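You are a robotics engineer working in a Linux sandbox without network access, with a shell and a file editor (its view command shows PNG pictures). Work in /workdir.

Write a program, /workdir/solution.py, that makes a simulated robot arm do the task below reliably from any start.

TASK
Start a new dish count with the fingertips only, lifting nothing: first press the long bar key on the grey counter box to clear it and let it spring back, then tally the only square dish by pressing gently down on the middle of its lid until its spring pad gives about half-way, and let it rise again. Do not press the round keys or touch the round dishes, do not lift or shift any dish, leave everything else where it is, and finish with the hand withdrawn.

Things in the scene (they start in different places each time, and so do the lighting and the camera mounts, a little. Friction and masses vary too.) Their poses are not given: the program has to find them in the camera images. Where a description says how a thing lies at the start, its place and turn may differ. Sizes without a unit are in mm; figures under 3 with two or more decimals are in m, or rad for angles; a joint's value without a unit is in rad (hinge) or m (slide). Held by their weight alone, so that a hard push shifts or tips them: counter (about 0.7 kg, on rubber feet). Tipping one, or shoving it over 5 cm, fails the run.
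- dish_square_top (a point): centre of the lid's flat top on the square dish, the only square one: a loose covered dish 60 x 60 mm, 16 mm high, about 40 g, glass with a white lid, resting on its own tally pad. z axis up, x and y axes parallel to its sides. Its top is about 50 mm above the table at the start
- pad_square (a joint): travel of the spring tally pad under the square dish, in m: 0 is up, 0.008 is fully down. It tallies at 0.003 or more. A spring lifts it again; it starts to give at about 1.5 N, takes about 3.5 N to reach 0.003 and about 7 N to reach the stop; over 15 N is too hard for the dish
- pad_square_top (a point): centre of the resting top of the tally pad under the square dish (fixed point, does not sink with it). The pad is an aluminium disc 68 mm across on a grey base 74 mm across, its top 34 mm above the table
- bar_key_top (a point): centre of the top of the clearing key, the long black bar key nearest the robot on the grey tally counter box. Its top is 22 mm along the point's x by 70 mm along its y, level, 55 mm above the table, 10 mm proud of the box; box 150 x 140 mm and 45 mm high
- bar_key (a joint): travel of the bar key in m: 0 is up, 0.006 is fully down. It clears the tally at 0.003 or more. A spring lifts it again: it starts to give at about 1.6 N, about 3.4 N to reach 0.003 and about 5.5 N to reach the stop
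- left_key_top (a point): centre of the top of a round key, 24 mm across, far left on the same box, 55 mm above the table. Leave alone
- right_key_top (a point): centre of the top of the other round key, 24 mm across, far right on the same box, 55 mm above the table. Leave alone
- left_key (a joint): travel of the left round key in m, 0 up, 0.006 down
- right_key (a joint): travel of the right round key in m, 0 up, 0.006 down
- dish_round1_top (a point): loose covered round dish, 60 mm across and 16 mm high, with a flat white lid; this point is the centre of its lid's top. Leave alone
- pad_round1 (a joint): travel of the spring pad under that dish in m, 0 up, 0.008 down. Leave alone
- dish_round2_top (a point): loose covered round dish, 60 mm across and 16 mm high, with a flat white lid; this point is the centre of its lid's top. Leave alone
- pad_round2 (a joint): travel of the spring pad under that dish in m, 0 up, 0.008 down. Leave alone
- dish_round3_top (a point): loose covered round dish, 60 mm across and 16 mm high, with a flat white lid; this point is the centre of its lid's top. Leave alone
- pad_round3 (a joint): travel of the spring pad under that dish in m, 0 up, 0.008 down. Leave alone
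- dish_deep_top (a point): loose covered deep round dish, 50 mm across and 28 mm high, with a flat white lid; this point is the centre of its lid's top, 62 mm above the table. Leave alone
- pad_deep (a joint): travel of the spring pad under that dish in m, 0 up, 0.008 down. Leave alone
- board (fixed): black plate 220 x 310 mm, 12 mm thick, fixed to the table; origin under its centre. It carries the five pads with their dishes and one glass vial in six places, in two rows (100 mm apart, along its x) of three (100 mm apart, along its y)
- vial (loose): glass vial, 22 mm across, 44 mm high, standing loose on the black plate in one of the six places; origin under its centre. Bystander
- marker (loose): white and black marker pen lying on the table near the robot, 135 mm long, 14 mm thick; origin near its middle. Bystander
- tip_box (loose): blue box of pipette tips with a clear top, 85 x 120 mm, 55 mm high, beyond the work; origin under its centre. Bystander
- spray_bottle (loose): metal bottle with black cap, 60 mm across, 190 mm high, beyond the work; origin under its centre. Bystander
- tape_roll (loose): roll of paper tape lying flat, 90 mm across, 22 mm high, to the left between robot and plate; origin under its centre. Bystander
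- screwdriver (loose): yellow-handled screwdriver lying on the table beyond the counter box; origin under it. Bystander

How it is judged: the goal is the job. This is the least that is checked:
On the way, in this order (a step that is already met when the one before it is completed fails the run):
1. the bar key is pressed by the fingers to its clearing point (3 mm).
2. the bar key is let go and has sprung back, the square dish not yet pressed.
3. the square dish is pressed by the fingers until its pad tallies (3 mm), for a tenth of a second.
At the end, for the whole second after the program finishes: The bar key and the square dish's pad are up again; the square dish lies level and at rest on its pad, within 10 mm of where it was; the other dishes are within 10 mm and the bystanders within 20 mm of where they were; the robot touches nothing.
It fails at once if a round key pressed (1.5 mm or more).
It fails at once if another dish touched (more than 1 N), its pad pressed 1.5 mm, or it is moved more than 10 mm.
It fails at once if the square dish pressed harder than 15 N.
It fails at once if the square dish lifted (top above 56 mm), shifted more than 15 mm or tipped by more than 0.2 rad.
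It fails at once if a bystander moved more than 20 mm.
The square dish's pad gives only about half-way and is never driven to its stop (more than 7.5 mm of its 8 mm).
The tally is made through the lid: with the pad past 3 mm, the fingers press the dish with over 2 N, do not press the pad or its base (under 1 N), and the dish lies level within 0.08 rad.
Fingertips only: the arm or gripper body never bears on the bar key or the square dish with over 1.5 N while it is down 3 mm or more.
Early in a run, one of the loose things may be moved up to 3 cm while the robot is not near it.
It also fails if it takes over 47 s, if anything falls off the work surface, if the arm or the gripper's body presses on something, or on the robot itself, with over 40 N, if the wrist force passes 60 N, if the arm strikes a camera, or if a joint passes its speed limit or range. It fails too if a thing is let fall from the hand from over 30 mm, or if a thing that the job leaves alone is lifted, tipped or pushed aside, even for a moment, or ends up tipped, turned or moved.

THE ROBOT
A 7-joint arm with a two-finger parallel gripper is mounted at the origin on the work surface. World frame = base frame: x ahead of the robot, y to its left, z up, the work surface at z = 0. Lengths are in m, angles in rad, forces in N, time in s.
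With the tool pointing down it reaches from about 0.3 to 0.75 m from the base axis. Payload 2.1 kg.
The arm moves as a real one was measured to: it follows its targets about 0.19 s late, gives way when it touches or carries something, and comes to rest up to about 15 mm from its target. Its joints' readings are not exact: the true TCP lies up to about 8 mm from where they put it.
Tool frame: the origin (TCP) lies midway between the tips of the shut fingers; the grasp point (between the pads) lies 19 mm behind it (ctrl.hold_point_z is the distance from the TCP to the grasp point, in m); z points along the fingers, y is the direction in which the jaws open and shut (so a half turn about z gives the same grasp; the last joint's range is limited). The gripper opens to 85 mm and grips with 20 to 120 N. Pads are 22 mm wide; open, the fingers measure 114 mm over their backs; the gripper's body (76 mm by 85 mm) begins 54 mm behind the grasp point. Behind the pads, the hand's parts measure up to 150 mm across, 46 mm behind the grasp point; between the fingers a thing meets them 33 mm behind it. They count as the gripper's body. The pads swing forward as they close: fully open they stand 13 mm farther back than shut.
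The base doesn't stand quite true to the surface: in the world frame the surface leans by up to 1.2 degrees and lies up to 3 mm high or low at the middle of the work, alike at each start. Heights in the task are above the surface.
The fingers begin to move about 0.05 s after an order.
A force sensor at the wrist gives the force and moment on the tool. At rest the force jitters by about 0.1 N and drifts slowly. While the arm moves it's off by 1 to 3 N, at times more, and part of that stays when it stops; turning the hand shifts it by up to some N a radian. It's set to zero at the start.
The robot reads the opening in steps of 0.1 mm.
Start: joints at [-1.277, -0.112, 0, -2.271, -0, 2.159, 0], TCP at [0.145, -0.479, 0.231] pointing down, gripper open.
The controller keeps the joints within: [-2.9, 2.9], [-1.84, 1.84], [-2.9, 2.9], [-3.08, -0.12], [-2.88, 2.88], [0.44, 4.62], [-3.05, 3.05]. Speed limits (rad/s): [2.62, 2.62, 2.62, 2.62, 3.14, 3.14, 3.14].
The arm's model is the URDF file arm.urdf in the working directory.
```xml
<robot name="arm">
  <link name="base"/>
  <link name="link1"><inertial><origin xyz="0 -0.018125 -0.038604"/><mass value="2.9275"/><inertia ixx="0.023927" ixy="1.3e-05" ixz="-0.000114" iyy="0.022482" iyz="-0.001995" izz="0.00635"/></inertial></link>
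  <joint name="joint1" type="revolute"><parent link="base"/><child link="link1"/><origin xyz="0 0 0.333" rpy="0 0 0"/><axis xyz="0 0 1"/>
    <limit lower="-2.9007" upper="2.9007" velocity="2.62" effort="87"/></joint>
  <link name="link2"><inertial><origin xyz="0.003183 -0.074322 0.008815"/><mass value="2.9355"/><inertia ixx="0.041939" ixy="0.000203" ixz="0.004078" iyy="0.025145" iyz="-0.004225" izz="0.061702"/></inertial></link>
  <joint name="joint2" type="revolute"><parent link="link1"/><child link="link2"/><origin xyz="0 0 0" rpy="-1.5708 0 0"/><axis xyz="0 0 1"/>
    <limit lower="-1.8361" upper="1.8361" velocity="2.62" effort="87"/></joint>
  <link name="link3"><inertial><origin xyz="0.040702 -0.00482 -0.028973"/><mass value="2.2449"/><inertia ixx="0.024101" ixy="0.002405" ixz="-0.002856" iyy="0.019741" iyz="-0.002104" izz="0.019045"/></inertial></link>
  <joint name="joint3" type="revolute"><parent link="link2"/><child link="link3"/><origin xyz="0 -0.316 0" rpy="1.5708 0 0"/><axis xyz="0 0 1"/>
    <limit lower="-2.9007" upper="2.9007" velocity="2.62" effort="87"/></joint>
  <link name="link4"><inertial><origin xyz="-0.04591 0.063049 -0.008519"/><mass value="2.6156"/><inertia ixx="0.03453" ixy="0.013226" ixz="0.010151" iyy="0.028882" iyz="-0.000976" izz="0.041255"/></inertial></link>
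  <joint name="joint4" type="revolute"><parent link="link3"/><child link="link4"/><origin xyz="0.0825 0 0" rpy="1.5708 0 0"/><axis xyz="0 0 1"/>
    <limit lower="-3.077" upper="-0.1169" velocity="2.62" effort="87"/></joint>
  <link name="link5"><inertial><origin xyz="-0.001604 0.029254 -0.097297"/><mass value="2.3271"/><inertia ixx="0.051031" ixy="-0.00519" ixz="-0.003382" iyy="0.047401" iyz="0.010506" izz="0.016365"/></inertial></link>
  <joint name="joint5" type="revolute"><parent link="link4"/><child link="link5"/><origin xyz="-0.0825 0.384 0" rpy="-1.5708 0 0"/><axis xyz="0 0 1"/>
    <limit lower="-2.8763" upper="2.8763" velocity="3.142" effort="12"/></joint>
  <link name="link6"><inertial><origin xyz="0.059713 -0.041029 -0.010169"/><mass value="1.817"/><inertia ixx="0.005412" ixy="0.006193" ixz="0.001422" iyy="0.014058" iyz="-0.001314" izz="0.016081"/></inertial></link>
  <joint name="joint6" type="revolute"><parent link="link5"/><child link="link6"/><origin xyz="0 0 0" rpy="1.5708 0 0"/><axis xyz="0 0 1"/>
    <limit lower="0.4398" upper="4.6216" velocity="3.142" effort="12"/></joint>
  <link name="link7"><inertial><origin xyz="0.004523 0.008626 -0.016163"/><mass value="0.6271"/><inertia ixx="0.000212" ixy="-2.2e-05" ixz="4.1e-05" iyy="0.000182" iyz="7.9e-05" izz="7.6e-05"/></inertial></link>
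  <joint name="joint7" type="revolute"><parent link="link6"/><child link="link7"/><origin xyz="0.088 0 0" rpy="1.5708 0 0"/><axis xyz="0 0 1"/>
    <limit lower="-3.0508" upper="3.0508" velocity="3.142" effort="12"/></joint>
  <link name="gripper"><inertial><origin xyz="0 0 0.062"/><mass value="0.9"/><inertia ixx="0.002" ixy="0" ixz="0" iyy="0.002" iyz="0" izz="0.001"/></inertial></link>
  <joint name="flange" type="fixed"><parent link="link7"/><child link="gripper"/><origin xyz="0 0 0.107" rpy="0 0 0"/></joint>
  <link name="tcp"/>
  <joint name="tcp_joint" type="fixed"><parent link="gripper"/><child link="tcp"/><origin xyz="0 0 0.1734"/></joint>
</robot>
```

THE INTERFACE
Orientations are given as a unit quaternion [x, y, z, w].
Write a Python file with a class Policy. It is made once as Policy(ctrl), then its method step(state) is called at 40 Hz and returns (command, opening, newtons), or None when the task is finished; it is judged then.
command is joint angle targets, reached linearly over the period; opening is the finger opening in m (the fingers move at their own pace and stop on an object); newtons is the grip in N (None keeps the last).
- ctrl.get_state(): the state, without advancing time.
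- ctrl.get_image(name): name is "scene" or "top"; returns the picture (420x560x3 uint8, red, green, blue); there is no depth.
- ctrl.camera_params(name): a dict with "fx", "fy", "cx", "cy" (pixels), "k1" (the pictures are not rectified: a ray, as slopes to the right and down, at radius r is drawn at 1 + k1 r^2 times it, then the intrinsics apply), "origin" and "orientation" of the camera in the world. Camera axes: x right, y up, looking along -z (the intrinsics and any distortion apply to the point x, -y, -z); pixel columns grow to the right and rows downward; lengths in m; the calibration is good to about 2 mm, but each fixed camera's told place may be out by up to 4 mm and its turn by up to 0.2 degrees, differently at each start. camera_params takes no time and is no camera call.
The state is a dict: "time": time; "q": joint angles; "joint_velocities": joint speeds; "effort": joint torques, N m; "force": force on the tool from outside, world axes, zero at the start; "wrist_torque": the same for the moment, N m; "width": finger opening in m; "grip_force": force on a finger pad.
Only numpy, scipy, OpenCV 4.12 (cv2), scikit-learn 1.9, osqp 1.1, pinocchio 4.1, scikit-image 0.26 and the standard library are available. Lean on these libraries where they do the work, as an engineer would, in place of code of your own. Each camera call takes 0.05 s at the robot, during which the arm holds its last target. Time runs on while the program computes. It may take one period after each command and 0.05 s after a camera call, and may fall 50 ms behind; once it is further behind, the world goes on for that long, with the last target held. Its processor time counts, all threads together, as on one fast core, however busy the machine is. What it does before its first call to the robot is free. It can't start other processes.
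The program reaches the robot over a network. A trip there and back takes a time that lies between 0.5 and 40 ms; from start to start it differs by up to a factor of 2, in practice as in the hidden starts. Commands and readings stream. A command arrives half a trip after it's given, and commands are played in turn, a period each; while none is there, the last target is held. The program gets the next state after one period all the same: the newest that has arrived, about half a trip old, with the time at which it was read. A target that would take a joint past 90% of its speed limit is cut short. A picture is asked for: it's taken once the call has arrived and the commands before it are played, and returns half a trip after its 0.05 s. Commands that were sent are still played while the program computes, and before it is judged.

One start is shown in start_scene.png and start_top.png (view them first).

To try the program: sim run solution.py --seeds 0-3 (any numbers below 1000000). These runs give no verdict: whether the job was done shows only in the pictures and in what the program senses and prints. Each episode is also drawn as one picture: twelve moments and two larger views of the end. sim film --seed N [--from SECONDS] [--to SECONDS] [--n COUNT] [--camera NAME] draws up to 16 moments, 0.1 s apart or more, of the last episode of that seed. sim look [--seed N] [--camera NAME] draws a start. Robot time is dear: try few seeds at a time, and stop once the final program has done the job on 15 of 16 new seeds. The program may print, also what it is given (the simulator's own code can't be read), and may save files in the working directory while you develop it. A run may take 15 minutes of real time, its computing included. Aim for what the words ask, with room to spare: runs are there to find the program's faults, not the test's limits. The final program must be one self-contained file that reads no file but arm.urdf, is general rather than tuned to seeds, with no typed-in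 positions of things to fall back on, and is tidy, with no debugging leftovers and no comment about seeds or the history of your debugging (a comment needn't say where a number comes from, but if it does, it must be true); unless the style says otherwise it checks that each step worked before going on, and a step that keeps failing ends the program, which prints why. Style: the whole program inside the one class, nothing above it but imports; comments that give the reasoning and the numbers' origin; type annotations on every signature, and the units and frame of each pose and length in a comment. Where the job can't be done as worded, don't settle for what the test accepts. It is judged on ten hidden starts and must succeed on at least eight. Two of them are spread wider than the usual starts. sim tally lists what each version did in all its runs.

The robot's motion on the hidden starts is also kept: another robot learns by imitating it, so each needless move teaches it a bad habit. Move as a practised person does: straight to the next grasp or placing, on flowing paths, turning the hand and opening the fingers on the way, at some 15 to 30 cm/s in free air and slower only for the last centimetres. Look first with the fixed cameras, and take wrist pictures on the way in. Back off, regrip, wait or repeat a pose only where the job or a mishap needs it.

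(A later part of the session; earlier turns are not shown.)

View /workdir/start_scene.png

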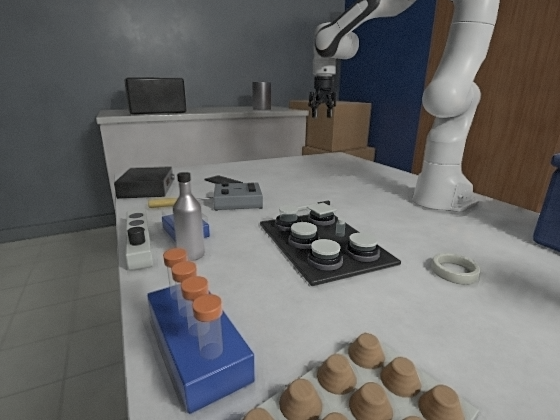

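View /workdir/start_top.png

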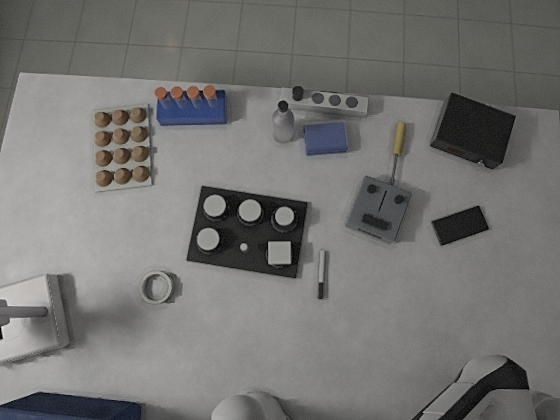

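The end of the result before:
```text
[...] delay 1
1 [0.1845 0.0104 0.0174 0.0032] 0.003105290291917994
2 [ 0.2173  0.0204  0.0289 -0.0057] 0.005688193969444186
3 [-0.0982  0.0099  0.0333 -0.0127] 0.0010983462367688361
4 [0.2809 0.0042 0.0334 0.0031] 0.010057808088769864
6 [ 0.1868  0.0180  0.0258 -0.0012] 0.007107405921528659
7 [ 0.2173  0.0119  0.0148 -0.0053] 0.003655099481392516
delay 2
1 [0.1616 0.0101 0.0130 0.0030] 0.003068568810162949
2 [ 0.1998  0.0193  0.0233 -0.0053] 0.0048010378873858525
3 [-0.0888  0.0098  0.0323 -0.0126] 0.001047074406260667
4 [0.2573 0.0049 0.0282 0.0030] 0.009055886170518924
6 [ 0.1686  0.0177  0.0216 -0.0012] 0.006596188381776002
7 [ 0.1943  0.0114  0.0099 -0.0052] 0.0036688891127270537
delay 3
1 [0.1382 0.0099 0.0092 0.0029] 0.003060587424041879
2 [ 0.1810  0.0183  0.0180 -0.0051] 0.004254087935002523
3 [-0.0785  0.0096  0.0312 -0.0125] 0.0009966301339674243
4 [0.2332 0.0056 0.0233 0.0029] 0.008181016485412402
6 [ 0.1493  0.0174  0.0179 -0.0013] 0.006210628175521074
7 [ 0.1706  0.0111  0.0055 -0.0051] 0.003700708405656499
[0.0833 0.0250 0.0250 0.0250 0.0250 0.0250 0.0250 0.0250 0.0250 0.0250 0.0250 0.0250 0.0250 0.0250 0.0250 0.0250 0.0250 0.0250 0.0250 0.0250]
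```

```bash
cd /workdir; cat > /tmp/f2.py <<'E'
import sys,glob,pickle,numpy as np,pinocchio as pin
from scipy.signal import savgol_filter as sg
from scipy.optimize import lsq_linear
np.set_printoptions(precision=3,suppress=True,linewidth=200,floatmode='fixed')
log,ims=pickle.load(open(sorted(glob.glob('/workdir/data/r*.pkl'))[0],'rb'))
q=np.array([l['q'] for l in log]);c=np.array([l['cmd'] for l in log]);v=np.array([l['joint_velocities'] for l in log]);ef=np.array([l['effort'] for l in log])
F=np.array([l['force'] for l in log]); a=sg(v,7,2,deriv=1,delta=.025,axis=0)
M=pin.buildModelFromUrdf('arm.urdf');D=M.createData();f=M.getFrameId('gripper')
g=np.array([pin.computeGeneralizedGravity(M,D,x).copy() for x in q])
for i in range(0,len(q),16): print(i,log[i]['tag'],ef[i]-g[i],np.sign(v[i])*(abs(v[i])>.01))
for d in (1,2,3):
  cd=np.roll(c,d,0); A=[];y=[]
  for i in range(6,len(q)):
    if F[i,2]>1.3: continue
    J=pin.computeFrameJacobian(M,D,q[i],f,pin.LOCAL_WORLD_ALIGNED); Jl=J[:3].T@J[:3];Jr=J[3:].T@J[3:]
    tau=pin.rnea(M,D,q[i],v[i],a[i])-g[i]; e=cd[i]-q[i]
    for j in range(7):
      if abs(v[i,j])<.012: continue
      E=np.eye(7)[j]
      A.append(np.r_[(Jl@e)[j],(Jr@e)[j],-(Jl@v[i])[j],-(Jr@v[i])[j],-E*v[i,j],-E*np.sign(v[i,j]),-E*a[i,j],E]); y.append(tau[j]-[40,30,50,25,35,25,10][j]*e[j])
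  A=np.array(A);y=np.array(y);x=np.linalg.lstsq(A,y,rcond=None)[0];print(d,x[:4],'\n',x[4:].reshape(4,7),(A@x-y).std())
E
python3 /tmp/f2.py
```

```text
0 move [ 0.026 -0.463  0.041  0.018 -0.007  0.006  0.060] [-0.000 -0.000 -0.000 -0.000  0.000  0.000  0.000]
16 move [ 1.555 -1.468  1.253  0.458 -0.086 -0.123 -0.353] [ 1.000 -0.000  0.000  0.000  0.000  0.000 -0.000]
32 move [ 2.176 -1.914  1.753 -0.468 -0.016 -0.201 -0.374] [ 1.000 -0.000  1.000 -0.000 -0.000  0.000 -1.000]
48 move [ 1.539  1.180  1.223 -0.551  0.010  0.760 -0.386] [ 1.000  1.000  0.000 -1.000 -0.000  1.000 -1.000]
64 move [ 0.811  0.741  0.326  1.607 -0.059  0.793 -0.363] [ 1.000  1.000 -0.000  1.000 -0.000  1.000 -1.000]
80 move [ 0.341 -0.195 -0.775  1.138 -0.143  0.761 -0.327] [ 1.000  1.000 -0.000  1.000 -0.000  1.000 -1.000]
96 move [ 0.191 -1.051 -1.400  1.219 -0.216  0.781 -0.297] [ 1.000  1.000 -1.000  1.000 -0.000  1.000 -1.000]
112 pre [ 1.104 -0.143 -0.317  1.172 -0.251  0.803 -0.315] [-0.000 -0.000 -1.000  0.000  0.000  0.000 -0.000]
128 down [ 1.021  0.356 -0.466  0.817 -0.240  0.781 -0.317] [ 0.000  1.000 -0.000 -0.000 -0.000  1.000  0.000]
144 down [ 1.032  0.204 -0.468  0.841 -0.253  0.786 -0.319] [ 0.000  1.000  0.000 -0.000 -0.000  1.000  0.000]
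160 down [ 1.019  0.249 -0.480  0.789 -0.261  0.791 -0.303] [ 0.000  1.000  0.000  0.000 -0.000  1.000 -0.000]
176 down [ 1.028  0.255 -0.476  0.751 -0.257  0.798 -0.321] [-0.000  1.000  0.000  0.000 -0.000  1.000 -0.000]
192 down [ 1.032  1.350 -0.489  0.175 -0.245  0.830 -0.305] [-0.000  0.000  0.000 -0.000 -0.000  0.000 -0.000]
208 down [ 1.024  1.836 -0.496 -0.100 -0.267  0.862 -0.315] [-0.000  0.000  0.000  0.000 -0.000  0.000 -0.000]
224 down [ 1.025  2.437 -0.489 -0.423 -0.273  0.865 -0.312] [ 0.000  1.000 -0.000  0.000 -0.000  1.000  0.000]
240 hold [ 1.022  3.260 -0.466 -0.829 -0.267  0.902 -0.304] [-0.000  0.000 -0.000 -0.000  0.000 -0.000 -0.000]
256 hold [ 1.018  3.270 -0.481 -0.833 -0.262  0.902 -0.309] [-0.000  0.000 -0.000  0.000  0.000 -0.000 -0.000]
272 up [ 1.012  2.722 -0.477 -0.544 -0.261  0.882 -0.318] [-0.000 -0.000  0.000 -0.000  0.000 -0.000  0.000]
288 up [ 1.028  0.324 -0.464  0.699 -0.271  0.759 -0.311] [ 0.000 -0.000 -0.000 -0.000 -0.000 -0.000 -0.000]
304 up [ 1.055 -1.117 -0.449  1.421 -0.252  0.438 -0.321] [-0.000 -1.000 -0.000 -0.000  0.000  0.000  0.000]
320 move [ 1.593 -3.640  0.078  1.103 -0.093 -0.723  0.057] [ 0.000 -1.000  0.000 -0.000 -0.000 -1.000 -0.000]
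336 move [ 2.604 -2.544  1.315 -0.943  0.065 -0.780  0.342] [ 1.000 -1.000  0.000 -1.000 -0.000 -1.000  1.000]
352 move [ 1.601 -1.429  0.993 -0.735  0.103 -0.504  0.332] [ 1.000 -1.000  0.000 -1.000 -0.000 -0.000  1.000]
368 move [ 0.976 -0.735  0.735 -0.556  0.136  0.793  0.309] [ 1.000 -1.000 -0.000 -1.000 -0.000  1.000  1.000]
384 move [ 0.476  0.426  0.312 -0.049  0.112  0.814  0.301] [ 1.000  0.000 -0.000 -1.000 -0.000  1.000  1.000]
400 pre [0.762 0.213 0.307 0.322 0.061 0.774 0.302] [ 1.000  1.000  0.000  0.000 -0.000  1.000  1.000]
416 down [0.676 0.124 0.269 1.003 0.068 0.789 0.294] [ 0.000  0.000  0.000 -0.000 -0.000  1.000 -0.000]
432 down [0.673 0.468 0.276 0.717 0.063 0.788 0.303] [-0.000  1.000  0.000 -0.000 -0.000  1.000 -0.000]
448 down [0.692 0.390 0.265 0.733 0.073 0.798 0.310] [ 0.000  1.000 -0.000  0.000 -0.000  1.000  0.000]
464 down [0.688 0.404 0.269 0.672 0.069 0.785 0.307] [ 0.000  1.000 -0.000  0.000 -0.000  1.000  0.000]
480 down [0.693 0.409 0.282 0.650 0.066 0.784 0.307] [-0.000  1.000 -0.000  0.000  0.000  1.000  0.000]
496 down [0.680 0.422 0.266 0.643 0.060 0.785 0.313] [0.000 1.000 0.000 0.000 0.000 1.000 0.000]
512 down [0.699 0.427 0.279 0.624 0.070 0.787 0.302] [-0.000  1.000 -0.000  0.000  0.000  1.000  0.000]
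528 down [0.694 1.218 0.265 0.210 0.066 0.723 0.303] [-0.000  0.000  0.000 -0.000  0.000  1.000 -0.000]
544 down [ 0.691  1.598  0.264 -0.041  0.077  0.678  0.301] [-0.000  1.000  0.000  0.000 -0.000  1.000 -0.000]
560 hold [ 0.679  2.134  0.267 -0.347  0.068  0.631  0.315] [-0.000  1.000  0.000  0.000  0.000  1.000  0.000]
576 hold [ 0.701  2.182  0.278 -0.342  0.076  0.617  0.295] [ 0.000 -0.000  0.000 -0.000 -0.000 -0.000  0.000]
592 up [ 0.696  1.829  0.271 -0.183  0.063  0.578  0.295] [ 0.000  0.000  0.000 -0.000 -0.000 -0.000 -0.000]
608 up [0.698 0.171 0.288 0.136 0.070 0.147 0.301] [ 0.000 -0.000 -0.000  1.000  0.000 -0.000  0.000]
624 up [ 0.719 -0.883  0.288  0.463  0.063 -0.359  0.297] [ 0.000 -1.000  0.000 -0.000 -0.000 -0.000  0.000]
640 move [ 0.293 -4.249  0.114  2.016  0.067 -0.646  0.241] [ 0.000 -1.000  0.000  1.000  0.000 -1.000 -0.000]
656 move [-0.449 -1.988 -0.181  0.298  0.049 -0.730  0.143] [-0.000 -1.000 -0.000 -0.000  0.000 -1.000  0.000]
1 [199.001  12.226  24.106   2.607] 
 [[10.336  8.262 -3.324  7.390  0.000  4.197  1.848]
 [ 0.678  0.965  1.186  0.461 -0.000  0.663  0.352]
 [ 0.923  0.643 -0.036  0.563  0.000  0.437  0.366]
 [-0.169  0.529 -0.162 -0.424  0.000 -0.042  0.058]] 0.16515985432222582
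2 [253.284  14.236  29.127   2.661] 
 [[ 9.245  7.811 -2.799  6.909  0.000  3.690  1.692]
 [ 0.709  1.008  1.169  0.554 -0.000  0.696  0.355]
 [ 0.749  0.561  0.174  0.427  0.000  0.302  0.278]
 [-0.122  0.615 -0.128 -0.514  0.000 -0.055  0.062]] 0.13186105794705222
3 [314.528  16.378  32.852   2.645] 
 [[ 8.032  7.370  0.408  6.472  0.000  3.144  1.522]
 [ 0.745  1.055  1.062  0.628  0.000  0.734  0.359]
 [ 0.534  0.453  0.248  0.280 -0.000  0.178  0.182]
 [-0.069  0.709 -0.063 -0.611  0.000 -0.071  0.065]] 0.10448484239454993
```

```bash
cd /workdir; cat > solution.py <<'E'
from collections.abc import Callable, Generator
from types import SimpleNamespace
from typing import Any

import cv2
import numpy as np
import pinocchio as pin
from scipy.interpolate import BPoly
from scipy.spatial.transform import Rotation


class Policy:
    """Press the counter's bar key, then the square dish, with the shut fingertips.

    The top camera gives each place to press. Its height is too uncertain to press by,
    so it is felt: the wrist force shows where the spring begins to give, and the joint
    readings measure the stroke from there.

    Units are m, rad, N and s. A "pose" is [x, y, z, yaw] in the world frame; for the
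    hand it is the TCP, fingers pointing down, with yaw the heading of the tool's x axis.
    Motions are generators that yield one joint target per control period.
    """

    # Arm servo.
    PERIOD = 0.025  # s, 40 Hz
    LAG = 0.22  # s, the arm's stated 0.19 s plus about a period for command and reading
    # rad, about the target offset each joint was logged to need before it moves. Joints
    # 3 and 5 need not turn for a downward hand, so they get none.
    FRICTION = np.array([0.009, 0.014, 0.0, 0.009, 0.0, 0.016, 0.010])
    GAIN = 1.5  # rad of extra target per rad of tracking error
    TRIM_RATE = 3.0  # 1/s, integral gain against sag and the friction left over
    TRIM_LIMIT = 0.03  # rad, twice the friction offsets: bounds the wind-up
    GRIP = 20.0  # N, the least grip: the fingers only rest against each other

    # Motion.
    UP = np.array([0.0, 0.0, 1.0, 0.0])  # pose direction, world z
    CRUISE = 0.26  # m/s in free air
    ACCEL = 0.5  # m/s^2 along the path
    TOUCH_SPEED = 0.022  # m/s: a contact is felt about 2 mm in, well short of the stroke
    # m; heights may be out by 17 mm: 8 from the joints, 3 from the table's level and 6
    # from its 1.2 degree lean over 0.3 m.
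    HOVER = 0.022
    ARCH = 0.06  # m, upright end tangents of a path; clears the 62 mm deep dish by 4 cm
    LAST_LOOK = 0.17  # m of path left; nearer, the wrist begins to hide the counter
    TRIES = 3

    # Vision.
    WORK_AREA = (0.2, 0.85, -0.65, 0.65)  # m, world x and y ranges: reach plus a margin
    NEARBY = 0.045  # m, search range on a second look: a thing may be moved by 3 cm
    COARSE = 0.004  # m per cell when searching
    FINE = 0.002  # m per cell when refining, a little under one camera pixel

    def __init__(self, ctrl: Any) -> None:
        self.ctrl = ctrl
        cv2.setNumThreads(1)  # all threads are charged for, so more would gain nothing
        self.model = pin.buildModelFromUrdf("arm.urdf")
        self.data = self.model.createData()
        self.tcp_frame = self.model.getFrameId("tcp")

        # Heights (m above the table) and springs (N, N/m) are the task's figures.
        # The key goes well past its 3 mm clearing point, yet not onto its 6 mm stop.
        self.key = SimpleNamespace(
            name="bar key", height=0.055, preload=1.6, rate=650.0, stroke=0.0048,
            **self._pattern(self._counter_shade, ahead=0.04, half=0.06, turn=np.pi / 2),
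            min_match=0.7,
        )
        # The pad goes about half of its 8 mm: 1.3 mm past the tally, far from the stop.
        self.dish = SimpleNamespace(
            name="square dish", height=0.050, preload=1.5, rate=690.0, stroke=0.0043,
            **self._pattern(self._lid_shade, ahead=0.0, half=0.036, turn=np.pi / 4),
            min_match=0.88,
        )

        self.state = ctrl.get_state()
        self.camera = ctrl.camera_params("top")
        q = np.array(self.state["q"])
        self.pose = self._forward(q)  # pose now asked for
        self.velocity = np.zeros(3)  # m/s, world, of that pose
        self.q_wanted = q  # rad, joints for that pose
        self.q_expected = q  # rad, where a frictionless arm would be, LAG behind
        self.trim = np.zeros(7)  # rad
        self.clock = self.state["time"]
        self.job = self._job()

    def step(self, state: dict[str, Any]) -> tuple[np.ndarray, float, float] | None:
        """Give the next joint target (rad). The fingers shut on the way and stay shut."""
        self.state = state
        target = next(self.job, None)
        return None if target is None else (target, 0.0, self.GRIP)

    # ------------------------------------------------------------------ the job

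    def _job(self) -> Generator[np.ndarray, None, None]:
        """Look, clear the count, tally the dish and withdraw; say why if a step fails."""
        start = self.pose.copy()
        try:
            yield from self._survey([self.key, self.dish])
            yield from self._operate(self.key, start)
            yield from self._operate(self.dish, start)
        except RuntimeError as reason:
            print(f"Stopped: {reason}")
        if self.pose[2] < start[2] - self.ARCH:
            # Up to a hand's height, and 8 cm towards the base, away from the tall bottle.
            away = self.pose.copy()
            away[:2] *= 1 - 0.08 / np.linalg.norm(away[:2])
            away[2] = start[2]
            yield from self._travel(away, landing=False)
            yield from self._hold(2 * self.LAG)

    def _survey(self, things: list[SimpleNamespace]) -> Generator[np.ndarray, None, None]:
        """Set each thing's pose from a search of the whole work area."""
        for _ in range(self.TRIES):
            picture = self._picture()
            for thing in things:
                thing.pose = self._locate(thing, picture, self.WORK_AREA)
            missing = [thing.name for thing in things if thing.pose is None]
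            if not missing:
                return
            yield from self._hold(0.3)
        raise RuntimeError(f"the top camera does not show the {' or the '.join(missing)}")

    def _operate(
        self, thing: SimpleNamespace, lookout: np.ndarray
    ) -> Generator[np.ndarray, None, None]:
        """Press and release a thing. Lookout: a hand pose that leaves the work in view."""
        for attempt in range(self.TRIES):
            if attempt:
                yield from self._travel(lookout, landing=False)
                yield from self._hold(2 * self.LAG)
                yield from self._survey([thing])
            yield from self._approach(thing)
            fault = yield from self._press(thing)
            if fault is None:
                return
            print(f"The {thing.name} {fault}.")
        raise RuntimeError(f"the {thing.name} could not be worked in {self.TRIES} tries")

    def _approach(self, thing: SimpleNamespace) -> Generator[np.ndarray, None, None]:
        """Fly to just above a thing, arriving downward at the touching speed."""
        if thing is self.key:
            # The counter is loose, so it is checked at the last moment it is in view.
            yield from self._travel(self._above(thing), landing=True, watch=thing)
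        else:
            yield from self._travel(self._above(thing), landing=True)

    def _above(self, thing: SimpleNamespace) -> np.ndarray:
        """Hand pose HOVER above a thing.

        The pads' 22 mm width is laid across the narrow bar, which forgives the most
        error. The lid is wide enough for any turn, so there the hand keeps the one it has.
        """
        yaw = thing.pose[3] if thing is self.key else self.pose[3]
        return np.append(thing.pose[:3], yaw) + self.HOVER * self.UP

    def _press(self, thing: SimpleNamespace) -> Generator[np.ndarray, None, str | None]:
        """Feel down to a thing, push it through its stroke and let it rise again.

        Returns None if it went down and came back like its spring, or else the fault.
        """
        heights: list[float] = []  # m, world z of the TCP
        forces: list[float] = []  # N, world z, with the sensor's offset
        # N; 2 N over what the stroke takes means something solid. Far below 15 N.
        limit = thing.preload + thing.rate * thing.stroke + 2.0
        fault = None
        for _ in range(round(6.0 / self.PERIOD)):  # 6 s: twice the longest descent
            heights.append(self._height())
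            forces.append(self.state["force"][2])
            top, offset = self._fit_spring(thing, np.array(heights), np.array(forces))
            left = thing.stroke - (top - heights[-1])
            if left < 0.0003 or forces[-1] - offset > limit:
                break
            if heights[-1] < thing.height - self.HOVER - thing.stroke:
                break
            # Slowing in step with the stroke that is left lets the late arm stop on it.
            yield self._creep(-min(self.TOUCH_SPEED, left / self.LAG))

        # The dwell exceeds the tenth of a second that the tally needs.
        for _ in range(round(0.15 / self.PERIOD)):
            yield self._creep(0.0)
        sunk, load = top - self._height(), self.state["force"][2] - offset
        print(f"{thing.name}: down {sunk * 1e3:.1f} mm with {load:.1f} N")
        if sunk < 0.0034 or load < thing.preload + 1.0:  # both act at 3 mm, about 3.5 N
            fault = "did not give as its spring should"
        elif thing is self.key:
            self._look_again(self.dish)  # the arm is still, so this picture breaks no motion

        # Rise straight up, so that nothing is dragged. A spring that comes back keeps
        # pushing on the fingertips nearly all the way to its top.
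        followed = -np.inf  # m, world z up to which the push was felt
        for _ in range(round(2.0 / self.PERIOD)):
            height = self._height()
            if height > top + 0.001:
                break
            if self.state["force"][2] - offset > thing.preload / 2:
                followed = height
            yield self._creep(1.5 * self.TOUCH_SPEED)
        if fault is None and followed < top - 0.002:
            fault = "did not spring back"
        return fault

    @staticmethod
    def _fit_spring(
        thing: SimpleNamespace, heights: np.ndarray, forces: np.ndarray
    ) -> tuple[float, float]:
        """Fit a descent's readings: the thing's top (m, world z), the sensor offset (N).

        In the air the force is a constant offset; from the top down the preload and the
        spring add to it. Fitting this whole shape, where a threshold might be used, keeps
        a wandering offset from passing for a press. Before contact the best top is the
        fingertips' own height.
        """
        recent = heights < heights[-1] + 0.012  # a stroke, and as much again of free air
        heights, forces = heights[recent], forces[recent]
        tops = np.arange(heights.min(), heights.max() + 1e-9, 0.0001)
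        sunk = tops[:, None] - heights
        offsets = forces - np.where(sunk > 0, thing.preload + thing.rate * sunk, 0.0)
        best = offsets.var(axis=1).argmin()
        return float(tops[best]), float(np.median(offsets[best]))

    # ------------------------------------------------------------------ motion

    def _travel(
        self, goal: np.ndarray, landing: bool, watch: SimpleNamespace | None = None
    ) -> Generator[np.ndarray, None, None]:
        """Sweep to a goal pose on one curve, turning the hand on the way.

        A landing ends downward at the touching speed, any other move at rest. A watched
        thing is looked at once more on the way, and the curve bends to it if it has moved.
        """
        lengths, poses = self._curve(goal, landing)
        speed, done = float(np.linalg.norm(self.velocity)), 0.0
        end_speed = self.TOUCH_SPEED if landing else 0.0
        while done < lengths[-1]:
            left = lengths[-1] - done
            if watch is not None and left < self.LAST_LOOK:
                if self._look_again(watch):
                    lengths, poses = self._curve(self._above(watch), landing)
                    done = 0.0
                watch = None
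                continue
            braking = np.sqrt(end_speed**2 + self.ACCEL * left)  # half the acceleration
            speed = min(self.CRUISE, speed + self.ACCEL * self.PERIOD, braking)
            done += speed * self.PERIOD
            yield self._servo(np.array([np.interp(done, lengths, axis) for axis in poses.T]))
        # The arm trails the pose asked for; let it come down to the hover height too.
        while landing and self._forward(self.q_expected)[2] > goal[2]:
            yield self._servo(self.pose - self.TOUCH_SPEED * self.PERIOD * self.UP)

    def _curve(self, goal: np.ndarray, landing: bool) -> tuple[np.ndarray, np.ndarray]:
        """Bezier curve from the present pose to a goal pose: arc lengths (m) and poses.

        It sets out along the present velocity, which is straight up after a press.
        """
        span = goal - self.pose
        speed = np.linalg.norm(self.velocity)
        reach = min(self.ARCH, np.linalg.norm(span[:3]) / 3)
        out = np.append(self.velocity / speed * reach, 0.0) if speed > 0.005 else span / 5
        over = goal + reach * self.UP if landing else goal - span / 5
        points = np.array([self.pose, self.pose + out, self.pose + 1.5 * out, over, over, goal])
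        poses = BPoly(points[:, None], [0, 1])(np.linspace(0, 1, 200))
        steps = np.linalg.norm(np.diff(poses[:, :3], axis=0), axis=1)
        return np.append(0.0, np.cumsum(steps)), poses

    def _hold(self, seconds: float) -> Generator[np.ndarray, None, None]:
        """Keep asking for the present pose."""
        for _ in range(round(seconds / self.PERIOD)):
            yield self._servo(self.pose)

    def _creep(self, speed: float) -> np.ndarray:
        """Joint target for an upright speed (m/s, world z), at once despite the lag."""
        pose = self.pose.copy()
        pose[2] = self._forward(self.q_expected)[2] + speed * self.LAG
        target = self._servo(pose)
        self.velocity = speed * self.UP[:3]
        return target

    def _servo(self, pose: np.ndarray) -> np.ndarray:
        """Joint target (rad) that makes the arm follow a pose LAG late, but on the spot.

        Left alone, joint friction stops the TCP up to 15 mm off, too much for a 22 mm
        key. The readings are compared with a lagging model, so that the correction
        answers friction and load and does not fight the lag.
        """
        elapsed = self.state["time"] - self.clock
        self.clock = self.state["time"]
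        behind = (self.q_expected - self.q_wanted) * np.exp(-elapsed / self.LAG)
        self.q_expected = self.q_wanted + behind
        self.velocity = (pose - self.pose)[:3] / self.PERIOD
        self.pose = pose
        self.q_wanted = self._inverse(pose, self.q_wanted)

        error = self.q_expected - self.state["q"]
        self.trim += self.TRIM_RATE * self.PERIOD * error
        self.trim = np.clip(self.trim, -self.TRIM_LIMIT, self.TRIM_LIMIT)
        # The friction offset changes sign smoothly, over 3 mrad of lead.
        push = self.FRICTION * np.tanh((self.q_wanted - self.q_expected) / 0.003)
        return self.q_wanted + push + self.GAIN * error + self.trim

    def _height(self) -> float:
        """World z of the TCP (m) by the joint readings."""
        return float(self._forward(np.array(self.state["q"]))[2])

    def _forward(self, q: np.ndarray) -> np.ndarray:
        """Hand pose for joint angles (rad)."""
        pin.framesForwardKinematics(self.model, self.data, q)
        tcp = self.data.oMf[self.tcp_frame]
        return np.append(tcp.translation, np.arctan2(tcp.rotation[1, 0], tcp.rotation[0, 0]))

    def _inverse(self, pose: np.ndarray, q: np.ndarray) -> np.ndarray:
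        """Joint angles (rad) for a hand pose, by Newton steps from nearby angles q."""
        turn = Rotation.from_euler("xz", [np.pi, pose[3]]).as_matrix()
        for _ in range(3):
            pin.framesForwardKinematics(self.model, self.data, q)
            tcp = self.data.oMf[self.tcp_frame]
            error = np.append(pose[:3] - tcp.translation, pin.log3(turn @ tcp.rotation.T))
            jacobian = pin.computeFrameJacobian(
                self.model, self.data, q, self.tcp_frame, pin.LOCAL_WORLD_ALIGNED
            )
            jacobian[:, 2] = 0.0  # joint 3 is the spare one: held, the elbow stays up
            q = q + np.linalg.lstsq(jacobian, error, rcond=None)[0]
        return q

    # ------------------------------------------------------------------ vision

    @staticmethod
    def _counter_shade(x: np.ndarray, y: np.ndarray) -> np.ndarray:
        """Brightness (0 or 1) of the counter at x, y (m, frame of the bar key's top).

        The round keys' places, 86 mm ahead and 40 mm aside, were measured in top pictures.
        """
        bar = (abs(x) < 0.011) & (abs(y) < 0.035)
        round_keys = np.hypot(x - 0.086, abs(y) - 0.04) < 0.012
        return ~(bar | round_keys)

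    @staticmethod
    def _lid_shade(x: np.ndarray, y: np.ndarray) -> np.ndarray:
        """Brightness (0 or 1) of the white lid on the black plate at x, y (m, lid frame)."""
        return (abs(x) < 0.03) & (abs(y) < 0.03)

    def _pattern(
        self, shade: Callable[..., np.ndarray], ahead: float, half: float, turn: float
    ) -> dict[str, Any]:
        """Templates of a thing: coarse ones for world yaws within +-turn (rad), one fine.

        Each is a square of half side `half` (m) centred `ahead` (m) along the thing's x.
        Rows run along x and columns along y, as in _plan_view.
        """

        def draw(yaw: float, cell: float) -> np.ndarray:
            """The template at a yaw (rad) with cells of a size (m)."""
            size = 2 * round(half / cell) + 1
            ticks = (np.arange(4 * size) - (4 * size - 1) / 2) * cell / 4  # oversampled
            x, y = self._grid(np.array([ahead, 0.0]), -yaw, ticks, ticks)
            sharp = shade(x, y).astype(np.float32)
            small = cv2.resize(sharp, (size, size), interpolation=cv2.INTER_AREA)
            return cv2.GaussianBlur(small, (0, 0), 0.0015 / cell)  # half a pixel of blur

        yaws = np.arange(-turn, turn, np.radians(10))
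        coarse = [(yaw, draw(yaw, self.COARSE)) for yaw in yaws]
        return {"ahead": ahead, "half": half, "coarse": coarse, "fine": draw(0.0, self.FINE)}

    @staticmethod
    def _grid(
        centre: np.ndarray, yaw: float, along: np.ndarray, across: np.ndarray
    ) -> tuple[np.ndarray, np.ndarray]:
        """x and y (m) of a grid of ticks (m) turned by yaw (rad) and put at centre (m)."""
        a, b = np.meshgrid(along, across, indexing="ij")
        cos, sin = np.cos(yaw), np.sin(yaw)
        return centre[0] + cos * a - sin * b, centre[1] + sin * a + cos * b

    def _picture(self) -> np.ndarray:
        """A grey picture from the top camera."""
        return cv2.cvtColor(self.ctrl.get_image("top"), cv2.COLOR_RGB2GRAY).astype(np.float32)

    def _plan_view(self, picture: np.ndarray, x: np.ndarray, y: np.ndarray, z: float) -> np.ndarray:
        """The picture's brightness at world points x, y on the level z (m): true to scale."""
        camera = self.camera
        rays = np.stack([x, y, np.full_like(x, z)], axis=-1) - camera["origin"]
        rays = rays @ Rotation.from_quat(camera["orientation"]).as_matrix()
        right, down = -rays[..., 0] / rays[..., 2], rays[..., 1] / rays[..., 2]
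        bulge = 1 + camera["k1"] * (right**2 + down**2)
        columns = (camera["cx"] + camera["fx"] * right * bulge).astype(np.float32)
        rows = (camera["cy"] + camera["fy"] * down * bulge).astype(np.float32)
        return cv2.remap(picture, columns, rows, cv2.INTER_LINEAR, borderMode=cv2.BORDER_REPLICATE)

    def _locate(
        self, thing: SimpleNamespace, picture: np.ndarray, area: tuple[float, ...]
    ) -> np.ndarray | None:
        """Pose of a thing's top within an area (m, world x and y ranges), or None.

        Normalised correlation does not depend on the lighting's strength.
        """
        xs, ys = np.arange(*area[:2], self.COARSE), np.arange(*area[2:], self.COARSE)
        view = self._plan_view(picture, *self._grid(np.zeros(2), 0.0, xs, ys), thing.height)
        peaks = []
        for yaw, template in thing.coarse:
            scores = cv2.matchTemplate(view, template, cv2.TM_CCOEFF_NORMED)
            _, score, _, (column, row) = cv2.minMaxLoc(scores)
            middle = len(template) // 2
            peaks.append((score, xs[row + middle], ys[column + middle], yaw))
        _, *centre, yaw = max(peaks)

        # Refine to a fraction of a pixel, in a patch 6 cells wider all round.
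        middle, margin = len(thing.fine) // 2, 6
        ticks = np.arange(-middle - margin, middle + margin + 1) * self.FINE
        patch = self._plan_view(picture, *self._grid(centre, yaw, ticks, ticks), thing.height)
        warp = np.array([[1, 0, margin], [0, 1, margin]], np.float32)
        stop = (cv2.TERM_CRITERIA_COUNT | cv2.TERM_CRITERIA_EPS, 30, 1e-4)
        try:
            match, warp = cv2.findTransformECC(
                thing.fine, patch, warp, cv2.MOTION_EUCLIDEAN, stop, None, 3
            )
        except cv2.error:  # raised when nothing in the patch resembles the template
            return None
        if match < thing.min_match:
            return None
        origin = warp @ [middle, middle - thing.ahead / self.FINE, 1]  # column, row
        across, along = (origin - middle - margin) * self.FINE
        x, y = self._grid(centre, yaw, along, across)
        return np.array([x.item(), y.item(), thing.height, yaw - np.arctan2(warp[1, 0], warp[0, 0])])

    def _look_again(self, thing: SimpleNamespace) -> bool:
        """Look for a thing near where it was; if it has moved, update it and return True."""
        x, y, _, yaw = thing.pose
        x, y = x + thing.ahead * np.cos(yaw), y + thing.ahead * np.sin(yaw)
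        span = thing.half + self.NEARBY
        pose = self._locate(thing, self._picture(), (x - span, x + span, y - span, y + span))
        # Within a pixel (2.7 mm) it has not moved; if hidden, the earlier view stands.
        if pose is None or np.linalg.norm((pose - thing.pose)[:2]) < 0.003:
            return False
        thing.pose = pose
        return True
E
cat > /tmp/sur.py <<'E'
import sys,glob,pickle,numpy as np,pinocchio as pin,collections
sys.path.insert(0,'/workdir')
from solution import Policy
np.set_printoptions(precision=1,suppress=True,linewidth=200,floatmode='fixed')
d=pickle.load(open(sorted(glob.glob('/workdir/data/p*.pkl'))[int(sys.argv[1])],'rb'))
M=pin.buildModelFromUrdf('/workdir/arm.urdf');D=M.createData();f=M.getFrameId('gripper');tf=M.getFrameId('tcp')
class C:
    def __init__(s,delay):
        s.q=np.array([-1.277,-.112,0,-2.271,0,2.159,0]);s.v=np.zeros(7);s.t=0;s.cmd=s.q.copy();s.F=0;s.buf=collections.deque([s.q.copy()]*delay);s.P=None;s.rng=np.random.default_rng(0);s.log=[]
    def get_state(s): return dict(time=s.t,q=s.q.copy(),force=np.array([0,0,s.F+s.rng.normal()*.12]))
    def camera_params(s,n): return d[n]['p']
    def get_image(s,n):
        for _ in range(3): s.adv(s.cmd)
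        return d[n]['im'][0]
    def adv(s,c):
        h=.0025
        for k in range(10):
            s.buf.append(s.cmd+(c-s.cmd)*(k+1)/10); u=s.buf.popleft()
            J=pin.computeFrameJacobian(M,D,s.q,f,pin.LOCAL_WORLD_ALIGNED);Jt=pin.computeFrameJacobian(M,D,s.q,tf,pin.LOCAL_WORLD_ALIGNED)
            pin.framesForwardKinematics(M,D,s.q);p=D.oMf[tf].translation.copy()
            s.F=0;s.sink=0
            for th,dz in((s.P.key,.006),(s.P.dish,-.001)):
                if getattr(th,'pose',None) is not None and np.linalg.norm(p[:2]-th.pose[:2])<.04 and p[2]<th.height+dz:
                    s.sink=th.height+dz-p[2]; s.F=min(s.sink*2e4,th.preload+th.rate*s.sink)
            K=np.diag([40,30,50,25,35,25,10.])+J.T@np.diag([350]*3+[16]*3)@J;B=np.diag([8,7.4,5,6.5,3,3.1,1.5])+J.T@np.diag([35]*3+[2.6]*3)@J
            A=pin.crba(M,D,s.q);A=np.triu(A)+np.triu(A,1).T+np.diag([.5,.45,.3,.28,.18,.18,.18])+h*B
            tau=K@(u-s.q)-B@s.v+Jt[2]*s.F-np.array([-.07,.7,-.06,-.6,0,-.07,.065])
            Ai=np.linalg.inv(A);v=s.v+h*Ai@tau;fr=np.array([.75,1.05,1.06,.63,.7,.73,.36])*h;l=getattr(s,'l',np.zeros(7));v=v+Ai@l
            for _ in range(3):
                for j in range(7):
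                    n=np.clip(l[j]-v[j]/Ai[j,j],-fr[j],fr[j]);v=v+Ai[:,j]*(n-l[j]);l[j]=n
            s.l=l;s.v=v;s.q=s.q+h*v;s.t+=h
        s.cmd=c;s.log.append((s.t,p,Jt[:3]@s.v,s.sink,s.F,s.P._forward(s.P.q_expected)[:3]))
for a in sys.argv[3:]: k,v=a.split('=');setattr(Policy,k,float(v))
c=C(int(sys.argv[2]));P=Policy(c);c.P=P
while (r:=P.step(c.get_state())) is not None: c.adv(r[0])
for t,p,v,sk,F,e in c.log[::4]: print(f'{t:.2f}',p*1e3,'err',(p-e)*1e3,f'v {np.linalg.norm(v)*1e3:.0f} sink {sk*1e3:.1f} F {F:.1f}')
print(P.key.pose*1e3,P.dish.pose*1e3)
E
python3 /tmp/sur.py 1 20; for s in $(seq 10 39); do sim look --seed $s --camera top; done | tail -1
```

```text
bar key: down 5.2 mm with 5.0 N
square dish: down 4.1 mm with 4.4 N
0.02 [ 144.8 -478.5  231.4] err [ 0.0 -0.0  0.0] v 0 sink 0.0 F 0.0
0.13 [ 144.8 -478.5  231.4] err [-0.1 -0.0  0.0] v 0 sink 0.0 F 0.0
0.23 [ 145.0 -478.4  231.4] err [-0.7 -0.4  0.4] v 12 sink 0.0 F 0.0
0.33 [ 147.9 -477.4  231.3] err [-0.7 -0.7  1.5] v 53 sink 0.0 F 0.0
0.43 [ 154.6 -473.9  229.4] err [0.1 0.2 1.9] v 105 sink 0.0 F 0.0
0.52 [ 165.1 -467.8  224.4] err [1.3 2.1 0.5] v 158 sink 0.0 F 0.0
0.62 [ 179.5 -460.2  216.8] err [ 2.6  4.0 -2.3] v 200 sink 0.0 F 0.0
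0.72 [ 197.8 -451.8  209.2] err [ 4.3  5.0 -4.2] v 229 sink 0.0 F 0.0
0.82 [ 219.0 -442.9  203.4] err [ 6.5  5.6 -4.0] v 242 sink 0.0 F 0.0
0.92 [ 240.8 -433.4  198.9] err [ 7.9  6.0 -2.4] v 240 sink 0.0 F 0.0
1.02 [ 261.9 -423.6  194.1] err [ 7.7  6.2 -1.3] v 236 sink 0.0 F 0.0
1.12 [ 283.6 -415.0  189.7] err [7.5 4.9 0.1] v 241 sink 0.0 F 0.0
1.22 [ 305.9 -405.6  185.3] err [7.5 4.1 1.4] v 251 sink 0.0 F 0.0
1.32 [ 328.0 -394.1  179.3] err [7.0 5.2 1.0] v 261 sink 0.0 F 0.0
1.42 [ 350.7 -382.7  172.5] err [ 7.1  6.0 -0.3] v 264 sink 0.0 F 0.0
1.52 [ 374.1 -372.7  165.9] err [19.0 10.8 -4.1] v 259 sink 0.0 F 0.0
1.62 [ 394.6 -364.0  160.2] err [10.4  5.5 -2.6] v 191 sink 0.0 F 0.0
1.72 [ 408.9 -357.7  155.9] err [ 6.4  2.9 -2.3] v 147 sink 0.0 F 0.0
1.82 [ 423.7 -350.9  153.1] err [1.5 0.5 0.2] v 196 sink 0.0 F 0.0
1.92 [ 444.0 -340.2  149.5] err [2.1 2.0 2.4] v 264 sink 0.0 F 0.0
2.02 [ 466.8 -326.9  142.6] err [6.3 6.6 1.7] v 270 sink 0.0 F 0.0
2.12 [ 486.2 -316.3  132.1] err [ 8.7  9.0 -1.8] v 213 sink 0.0 F 0.0
2.22 [ 499.2 -312.5  120.6] err [ 7.4  5.8 -5.0] v 148 sink 0.0 F 0.0
2.32 [ 506.9 -313.9  110.5] err [ 4.2 -1.1 -5.8] v 110 sink 0.0 F 0.0
2.42 [ 511.5 -314.1  101.8] err [ 1.4 -5.2 -5.0] v 93 sink 0.0 F 0.0
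2.52 [ 515.1 -310.3   94.0] err [ 0.2 -3.9 -4.0] v 96 sink 0.0 F 0.0
2.62 [ 518.6 -305.3   87.5] err [ 0.7 -0.6 -3.2] v 78 sink 0.0 F 0.0
2.72 [ 520.4 -302.7   82.3] err [ 0.8  0.9 -2.8] v 43 sink 0.0 F 0.0
2.82 [ 520.2 -303.4   78.9] err [-0.6 -0.6 -2.0] v 32 sink 0.0 F 0.0
2.92 [ 519.5 -304.7   76.5] err [-2.0 -2.3 -0.8] v 23 sink 0.0 F 0.0
3.02 [ 519.4 -304.7   74.1] err [-2.6 -2.6 -0.8] v 25 sink 0.0 F 0.0
3.12 [ 519.3 -304.7   71.9] err [-3.0 -2.8 -1.0] v 18 sink 0.0 F 0.0
3.22 [ 519.4 -304.7   70.3] err [-3.1 -2.9 -0.8] v 15 sink 0.0 F 0.0
3.32 [ 519.5 -304.8   68.8] err [-3.1 -3.1 -0.4] v 16 sink 0.0 F 0.0
3.42 [ 519.6 -304.9   67.0] err [-3.1 -3.2 -0.4] v 20 sink 0.0 F 0.0
3.52 [ 519.7 -304.7   64.9] err [-3.0 -3.1 -0.7] v 23 sink 0.0 F 0.0
3.62 [ 520.2 -304.2   62.7] err [-2.6 -2.6 -1.0] v 23 sink 0.0 F 0.0
3.72 [ 520.7 -303.5   60.7] err [-2.0 -1.9 -1.1] v 16 sink 0.3 F 1.8
3.82 [ 521.5 -303.5   60.3] err [-1.3 -1.9  0.2] v 8 sink 0.7 F 2.1
3.92 [ 521.9 -303.7   60.4] err [-0.9 -2.1  1.9] v 3 sink 0.6 F 2.0
4.02 [ 521.7 -303.6   59.4] err [-1.1 -2.0  2.6] v 17 sink 1.6 F 2.6
4.12 [ 521.9 -303.3   57.5] err [-0.9 -1.7  1.8] v 19 sink 3.5 F 3.9
4.22 [ 522.6 -303.2   56.6] err [-0.2 -1.6  1.4] v 8 sink 4.4 F 4.5
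4.32 [ 523.8 -303.6   57.6] err [ 1.1 -2.0  2.6] v 18 sink 3.4 F 3.8
4.42 [ 524.2 -303.8   57.9] err [ 1.5 -2.3  3.6] v 6 sink 3.1 F 3.6
4.53 [ 523.7 -303.5   56.6] err [ 1.0 -2.0  2.9] v 20 sink 4.4 F 4.5
4.63 [ 523.4 -303.2   55.5] err [ 0.6 -1.6  1.9] v 2 sink 5.5 F 5.2
4.73 [ 523.8 -303.1   55.7] err [ 1.0 -1.6  2.1] v 6 sink 5.3 F 5.0
4.83 [ 524.0 -303.1   55.9] err [ 1.3 -1.5 -0.4] v 1 sink 5.1 F 4.9
4.93 [ 525.2 -303.7   58.4] err [ 2.4 -2.1 -0.5] v 58 sink 2.6 F 3.3
5.03 [ 525.8 -304.0   64.1] err [ 3.0 -2.4  2.4] v 52 sink 0.0 F 0.0
5.13 [ 524.2 -303.1   68.0] err [ 1.4 -1.5  2.8] v 34 sink 0.0 F 0.0
5.23 [ 523.7 -302.7   71.1] err [ 0.8 -1.2  0.0] v 38 sink 0.0 F 0.0
5.33 [ 524.3 -302.0   76.9] err [ 1.5 -1.6 -3.1] v 85 sink 0.0 F 0.0
5.43 [ 524.2 -297.7   88.0] err [ 1.9 -1.9 -3.5] v 160 sink 0.0 F 0.0
5.53 [ 524.2 -288.1  105.0] err [ 3.2 -2.9  1.5] v 225 sink 0.0 F 0.0
5.63 [ 523.1 -269.9  121.1] err [ 4.0 -0.5  7.6] v 265 sink 0.0 F 0.0
5.73 [ 517.4 -242.6  128.7] err [0.6 7.2 7.5] v 314 sink 0.0 F 0.0
5.83 [ 510.1 -214.2  129.7] err [-3.9 13.8  3.0] v 253 sink 0.0 F 0.0
5.93 [ 510.0 -192.3  130.8] err [-1.0 12.3  0.5] v 197 sink 0.0 F 0.0
6.03 [ 509.5 -172.7  132.2] err [1.7 7.5 0.0] v 207 sink 0.0 F 0.0
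6.13 [ 505.7 -150.5  132.6] err [ 1.3  4.9 -0.1] v 251 sink 0.0 F 0.0
6.23 [ 500.1 -123.9  131.6] err [-0.9  6.8 -0.4] v 287 sink 0.0 F 0.0
6.33 [495.6 -96.1 129.9] err [-1.9 10.9 -0.1] v 269 sink 0.0 F 0.0
6.43 [492.0 -72.1 127.3] err [-2.1 12.8  0.4] v 213 sink 0.0 F 0.0
6.53 [488.4 -54.6 123.1] err [-2.6 10.6  0.6] v 158 sink 0.0 F 0.0
6.63 [484.7 -41.9 117.3] err [-3.6  6.7  1.1] v 147 sink 0.0 F 0.0
6.73 [479.0 -31.1 106.4] err [-7.0  4.9 -1.8] v 171 sink 0.0 F 0.0
6.83 [476.8 -22.9  93.0] err [-7.6  4.7 -6.6] v 142 sink 0.0 F 0.0
6.93 [478.6 -18.9  82.0] err [-4.7  3.2 -9.5] v 94 sink 0.0 F 0.0
7.03 [479.2 -18.8  75.1] err [-3.3 -0.1 -9.6] v 46 sink 0.0 F 0.0
7.13 [478.7 -19.3  72.9] err [-3.2 -2.8 -6.6] v 2 sink 0.0 F 0.0
7.23 [479.4 -18.2  73.1] err [-2.1 -3.1 -2.3] v 23 sink 0.0 F 0.0
7.33 [480.9 -16.1  73.1] err [-0.4 -1.9  1.1] v 27 sink 0.0 F 0.0
7.43 [481.3 -14.5  70.8] err [ 0.3 -0.9  1.1] v 37 sink 0.0 F 0.0
7.53 [480.8 -14.4  67.1] err [-0.2 -1.1 -1.0] v 35 sink 0.0 F 0.0
7.63 [480.6 -14.5  64.4] err [-0.3 -1.4 -1.9] v 16 sink 0.0 F 0.0
7.73 [481.2 -14.5  63.7] err [ 0.3 -1.6 -1.0] v 7 sink 0.0 F 0.0
7.83 [481.7 -14.5  63.8] err [ 0.9 -1.7  0.8] v 3 sink 0.0 F 0.0
7.93 [481.7 -14.5  63.2] err [ 0.9 -1.7  1.9] v 14 sink 0.0 F 0.0
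8.03 [481.5 -14.5  61.0] err [ 0.8 -1.8  1.4] v 28 sink 0.0 F 0.0
8.13 [481.4 -14.5  57.9] err [ 0.6 -1.8 -0.1] v 31 sink 0.0 F 0.0
8.23 [481.3 -14.5  55.1] err [ 0.6 -1.8 -1.2] v 23 sink 0.0 F 0.0
8.33 [481.3 -14.5  53.5] err [ 0.5 -1.8 -1.1] v 9 sink 0.0 F 0.0
8.43 [481.5 -14.5  53.0] err [ 0.7 -1.8 -0.0] v 4 sink 0.0 F 0.0
8.53 [481.7 -14.5  52.4] err [ 0.9 -1.8  1.1] v 10 sink 0.0 F 0.0
8.63 [481.5 -14.5  50.8] err [ 0.8 -1.8  1.1] v 23 sink 0.0 F 0.0
8.73 [481.2 -14.5  48.2] err [ 0.5 -1.8  0.3] v 23 sink 0.8 F 2.0
8.83 [481.8 -14.3  46.8] err [ 1.1 -1.6  0.1] v 9 sink 2.2 F 3.0
8.93 [482.2 -14.1  46.8] err [ 1.4 -1.4  0.9] v 2 sink 2.2 F 3.0
9.03 [482.2 -13.9  46.8] err [ 1.4 -1.2  1.7] v 1 sink 2.2 F 3.0
9.13 [482.1 -13.8  46.7] err [ 1.4 -1.1  2.4] v 3 sink 2.3 F 3.1
9.23 [481.8 -13.8  46.1] err [ 1.0 -1.1  2.6] v 11 sink 2.9 F 3.5
9.33 [481.4 -13.7  45.2] err [ 0.7 -1.0  2.1] v 8 sink 3.8 F 4.1
9.43 [481.4 -13.6  44.9] err [ 0.7 -0.9  1.9] v 1 sink 4.1 F 4.3
9.53 [481.4 -13.5  44.9] err [ 0.7 -0.8  1.9] v 1 sink 4.1 F 4.3
9.63 [481.8 -13.4  45.6] err [ 1.1 -0.7 -0.3] v 26 sink 3.4 F 3.9
9.73 [483.5 -13.4  48.9] err [ 2.7 -0.8  0.2] v 39 sink 0.1 F 1.5
9.83 [482.7 -13.4  52.0] err [ 1.9 -0.7  0.4] v 31 sink 0.0 F 0.0
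9.93 [481.1 -13.3  54.5] err [ 0.3 -0.6 -1.1] v 32 sink 0.0 F 0.0
10.03 [481.2 -13.3  59.1] err [ 0.4 -0.6 -3.0] v 69 sink 0.0 F 0.0
10.13 [482.6 -13.3  68.8] err [ 2.0 -0.6 -3.3] v 130 sink 0.0 F 0.0
10.23 [482.4 -13.2  84.7] err [ 2.9 -0.6 -1.3] v 185 sink 0.0 F 0.0
10.33 [477.7 -13.1 104.8] err [ 1.7 -0.5  1.2] v 228 sink 0.0 F 0.0
10.43 [470.8 -12.9 127.6] err [ 1.1 -0.5  5.3] v 241 sink 0.0 F 0.0
10.53 [460.9 -12.6 148.6] err [-0.1 -0.4  8.0] v 220 sink 0.0 F 0.0
10.63 [447.5 -12.2 164.3] err [-3.5 -0.3  7.0] v 195 sink 0.0 F 0.0
10.73 [434.1 -11.8 176.3] err [-6.8 -0.1  4.0] v 164 sink 0.0 F 0.0
10.82 [424.6 -11.5 188.1] err [-6.8 -0.1  2.5] v 143 sink 0.0 F 0.0
10.92 [418.8 -11.3 200.6] err [-4.4 -0.2  3.4] v 132 sink 0.0 F 0.0
11.02 [414.0 -11.2 211.6] err [-2.6 -0.2  4.6] v 106 sink 0.0 F 0.0
11.12 [409.1 -11.1 219.2] err [-2.3 -0.2  4.1] v 72 sink 0.0 F 0.0
11.22 [405.2 -10.9 223.3] err [-2.5 -0.2  2.3] v 42 sink 0.0 F 0.0
11.32 [403.3 -10.9 225.6] err [-1.9 -0.2  0.8] v 20 sink 0.0 F 0.0
11.42 [402.9 -10.9 226.9] err [-0.7 -0.2 -0.3] v 8 sink 0.0 F 0.0
11.52 [402.4 -10.9 227.3] err [-0.2 -0.2 -1.5] v 7 sink 0.0 F 0.0
11.62 [401.8 -10.8 227.8] err [-0.1 -0.2 -2.0] v 9 sink 0.0 F 0.0
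[ 522.8 -301.6   55.0  249.9] [480.7 -12.7  50.0 113.9]
picture: /workdir/pics/look_37.png
```

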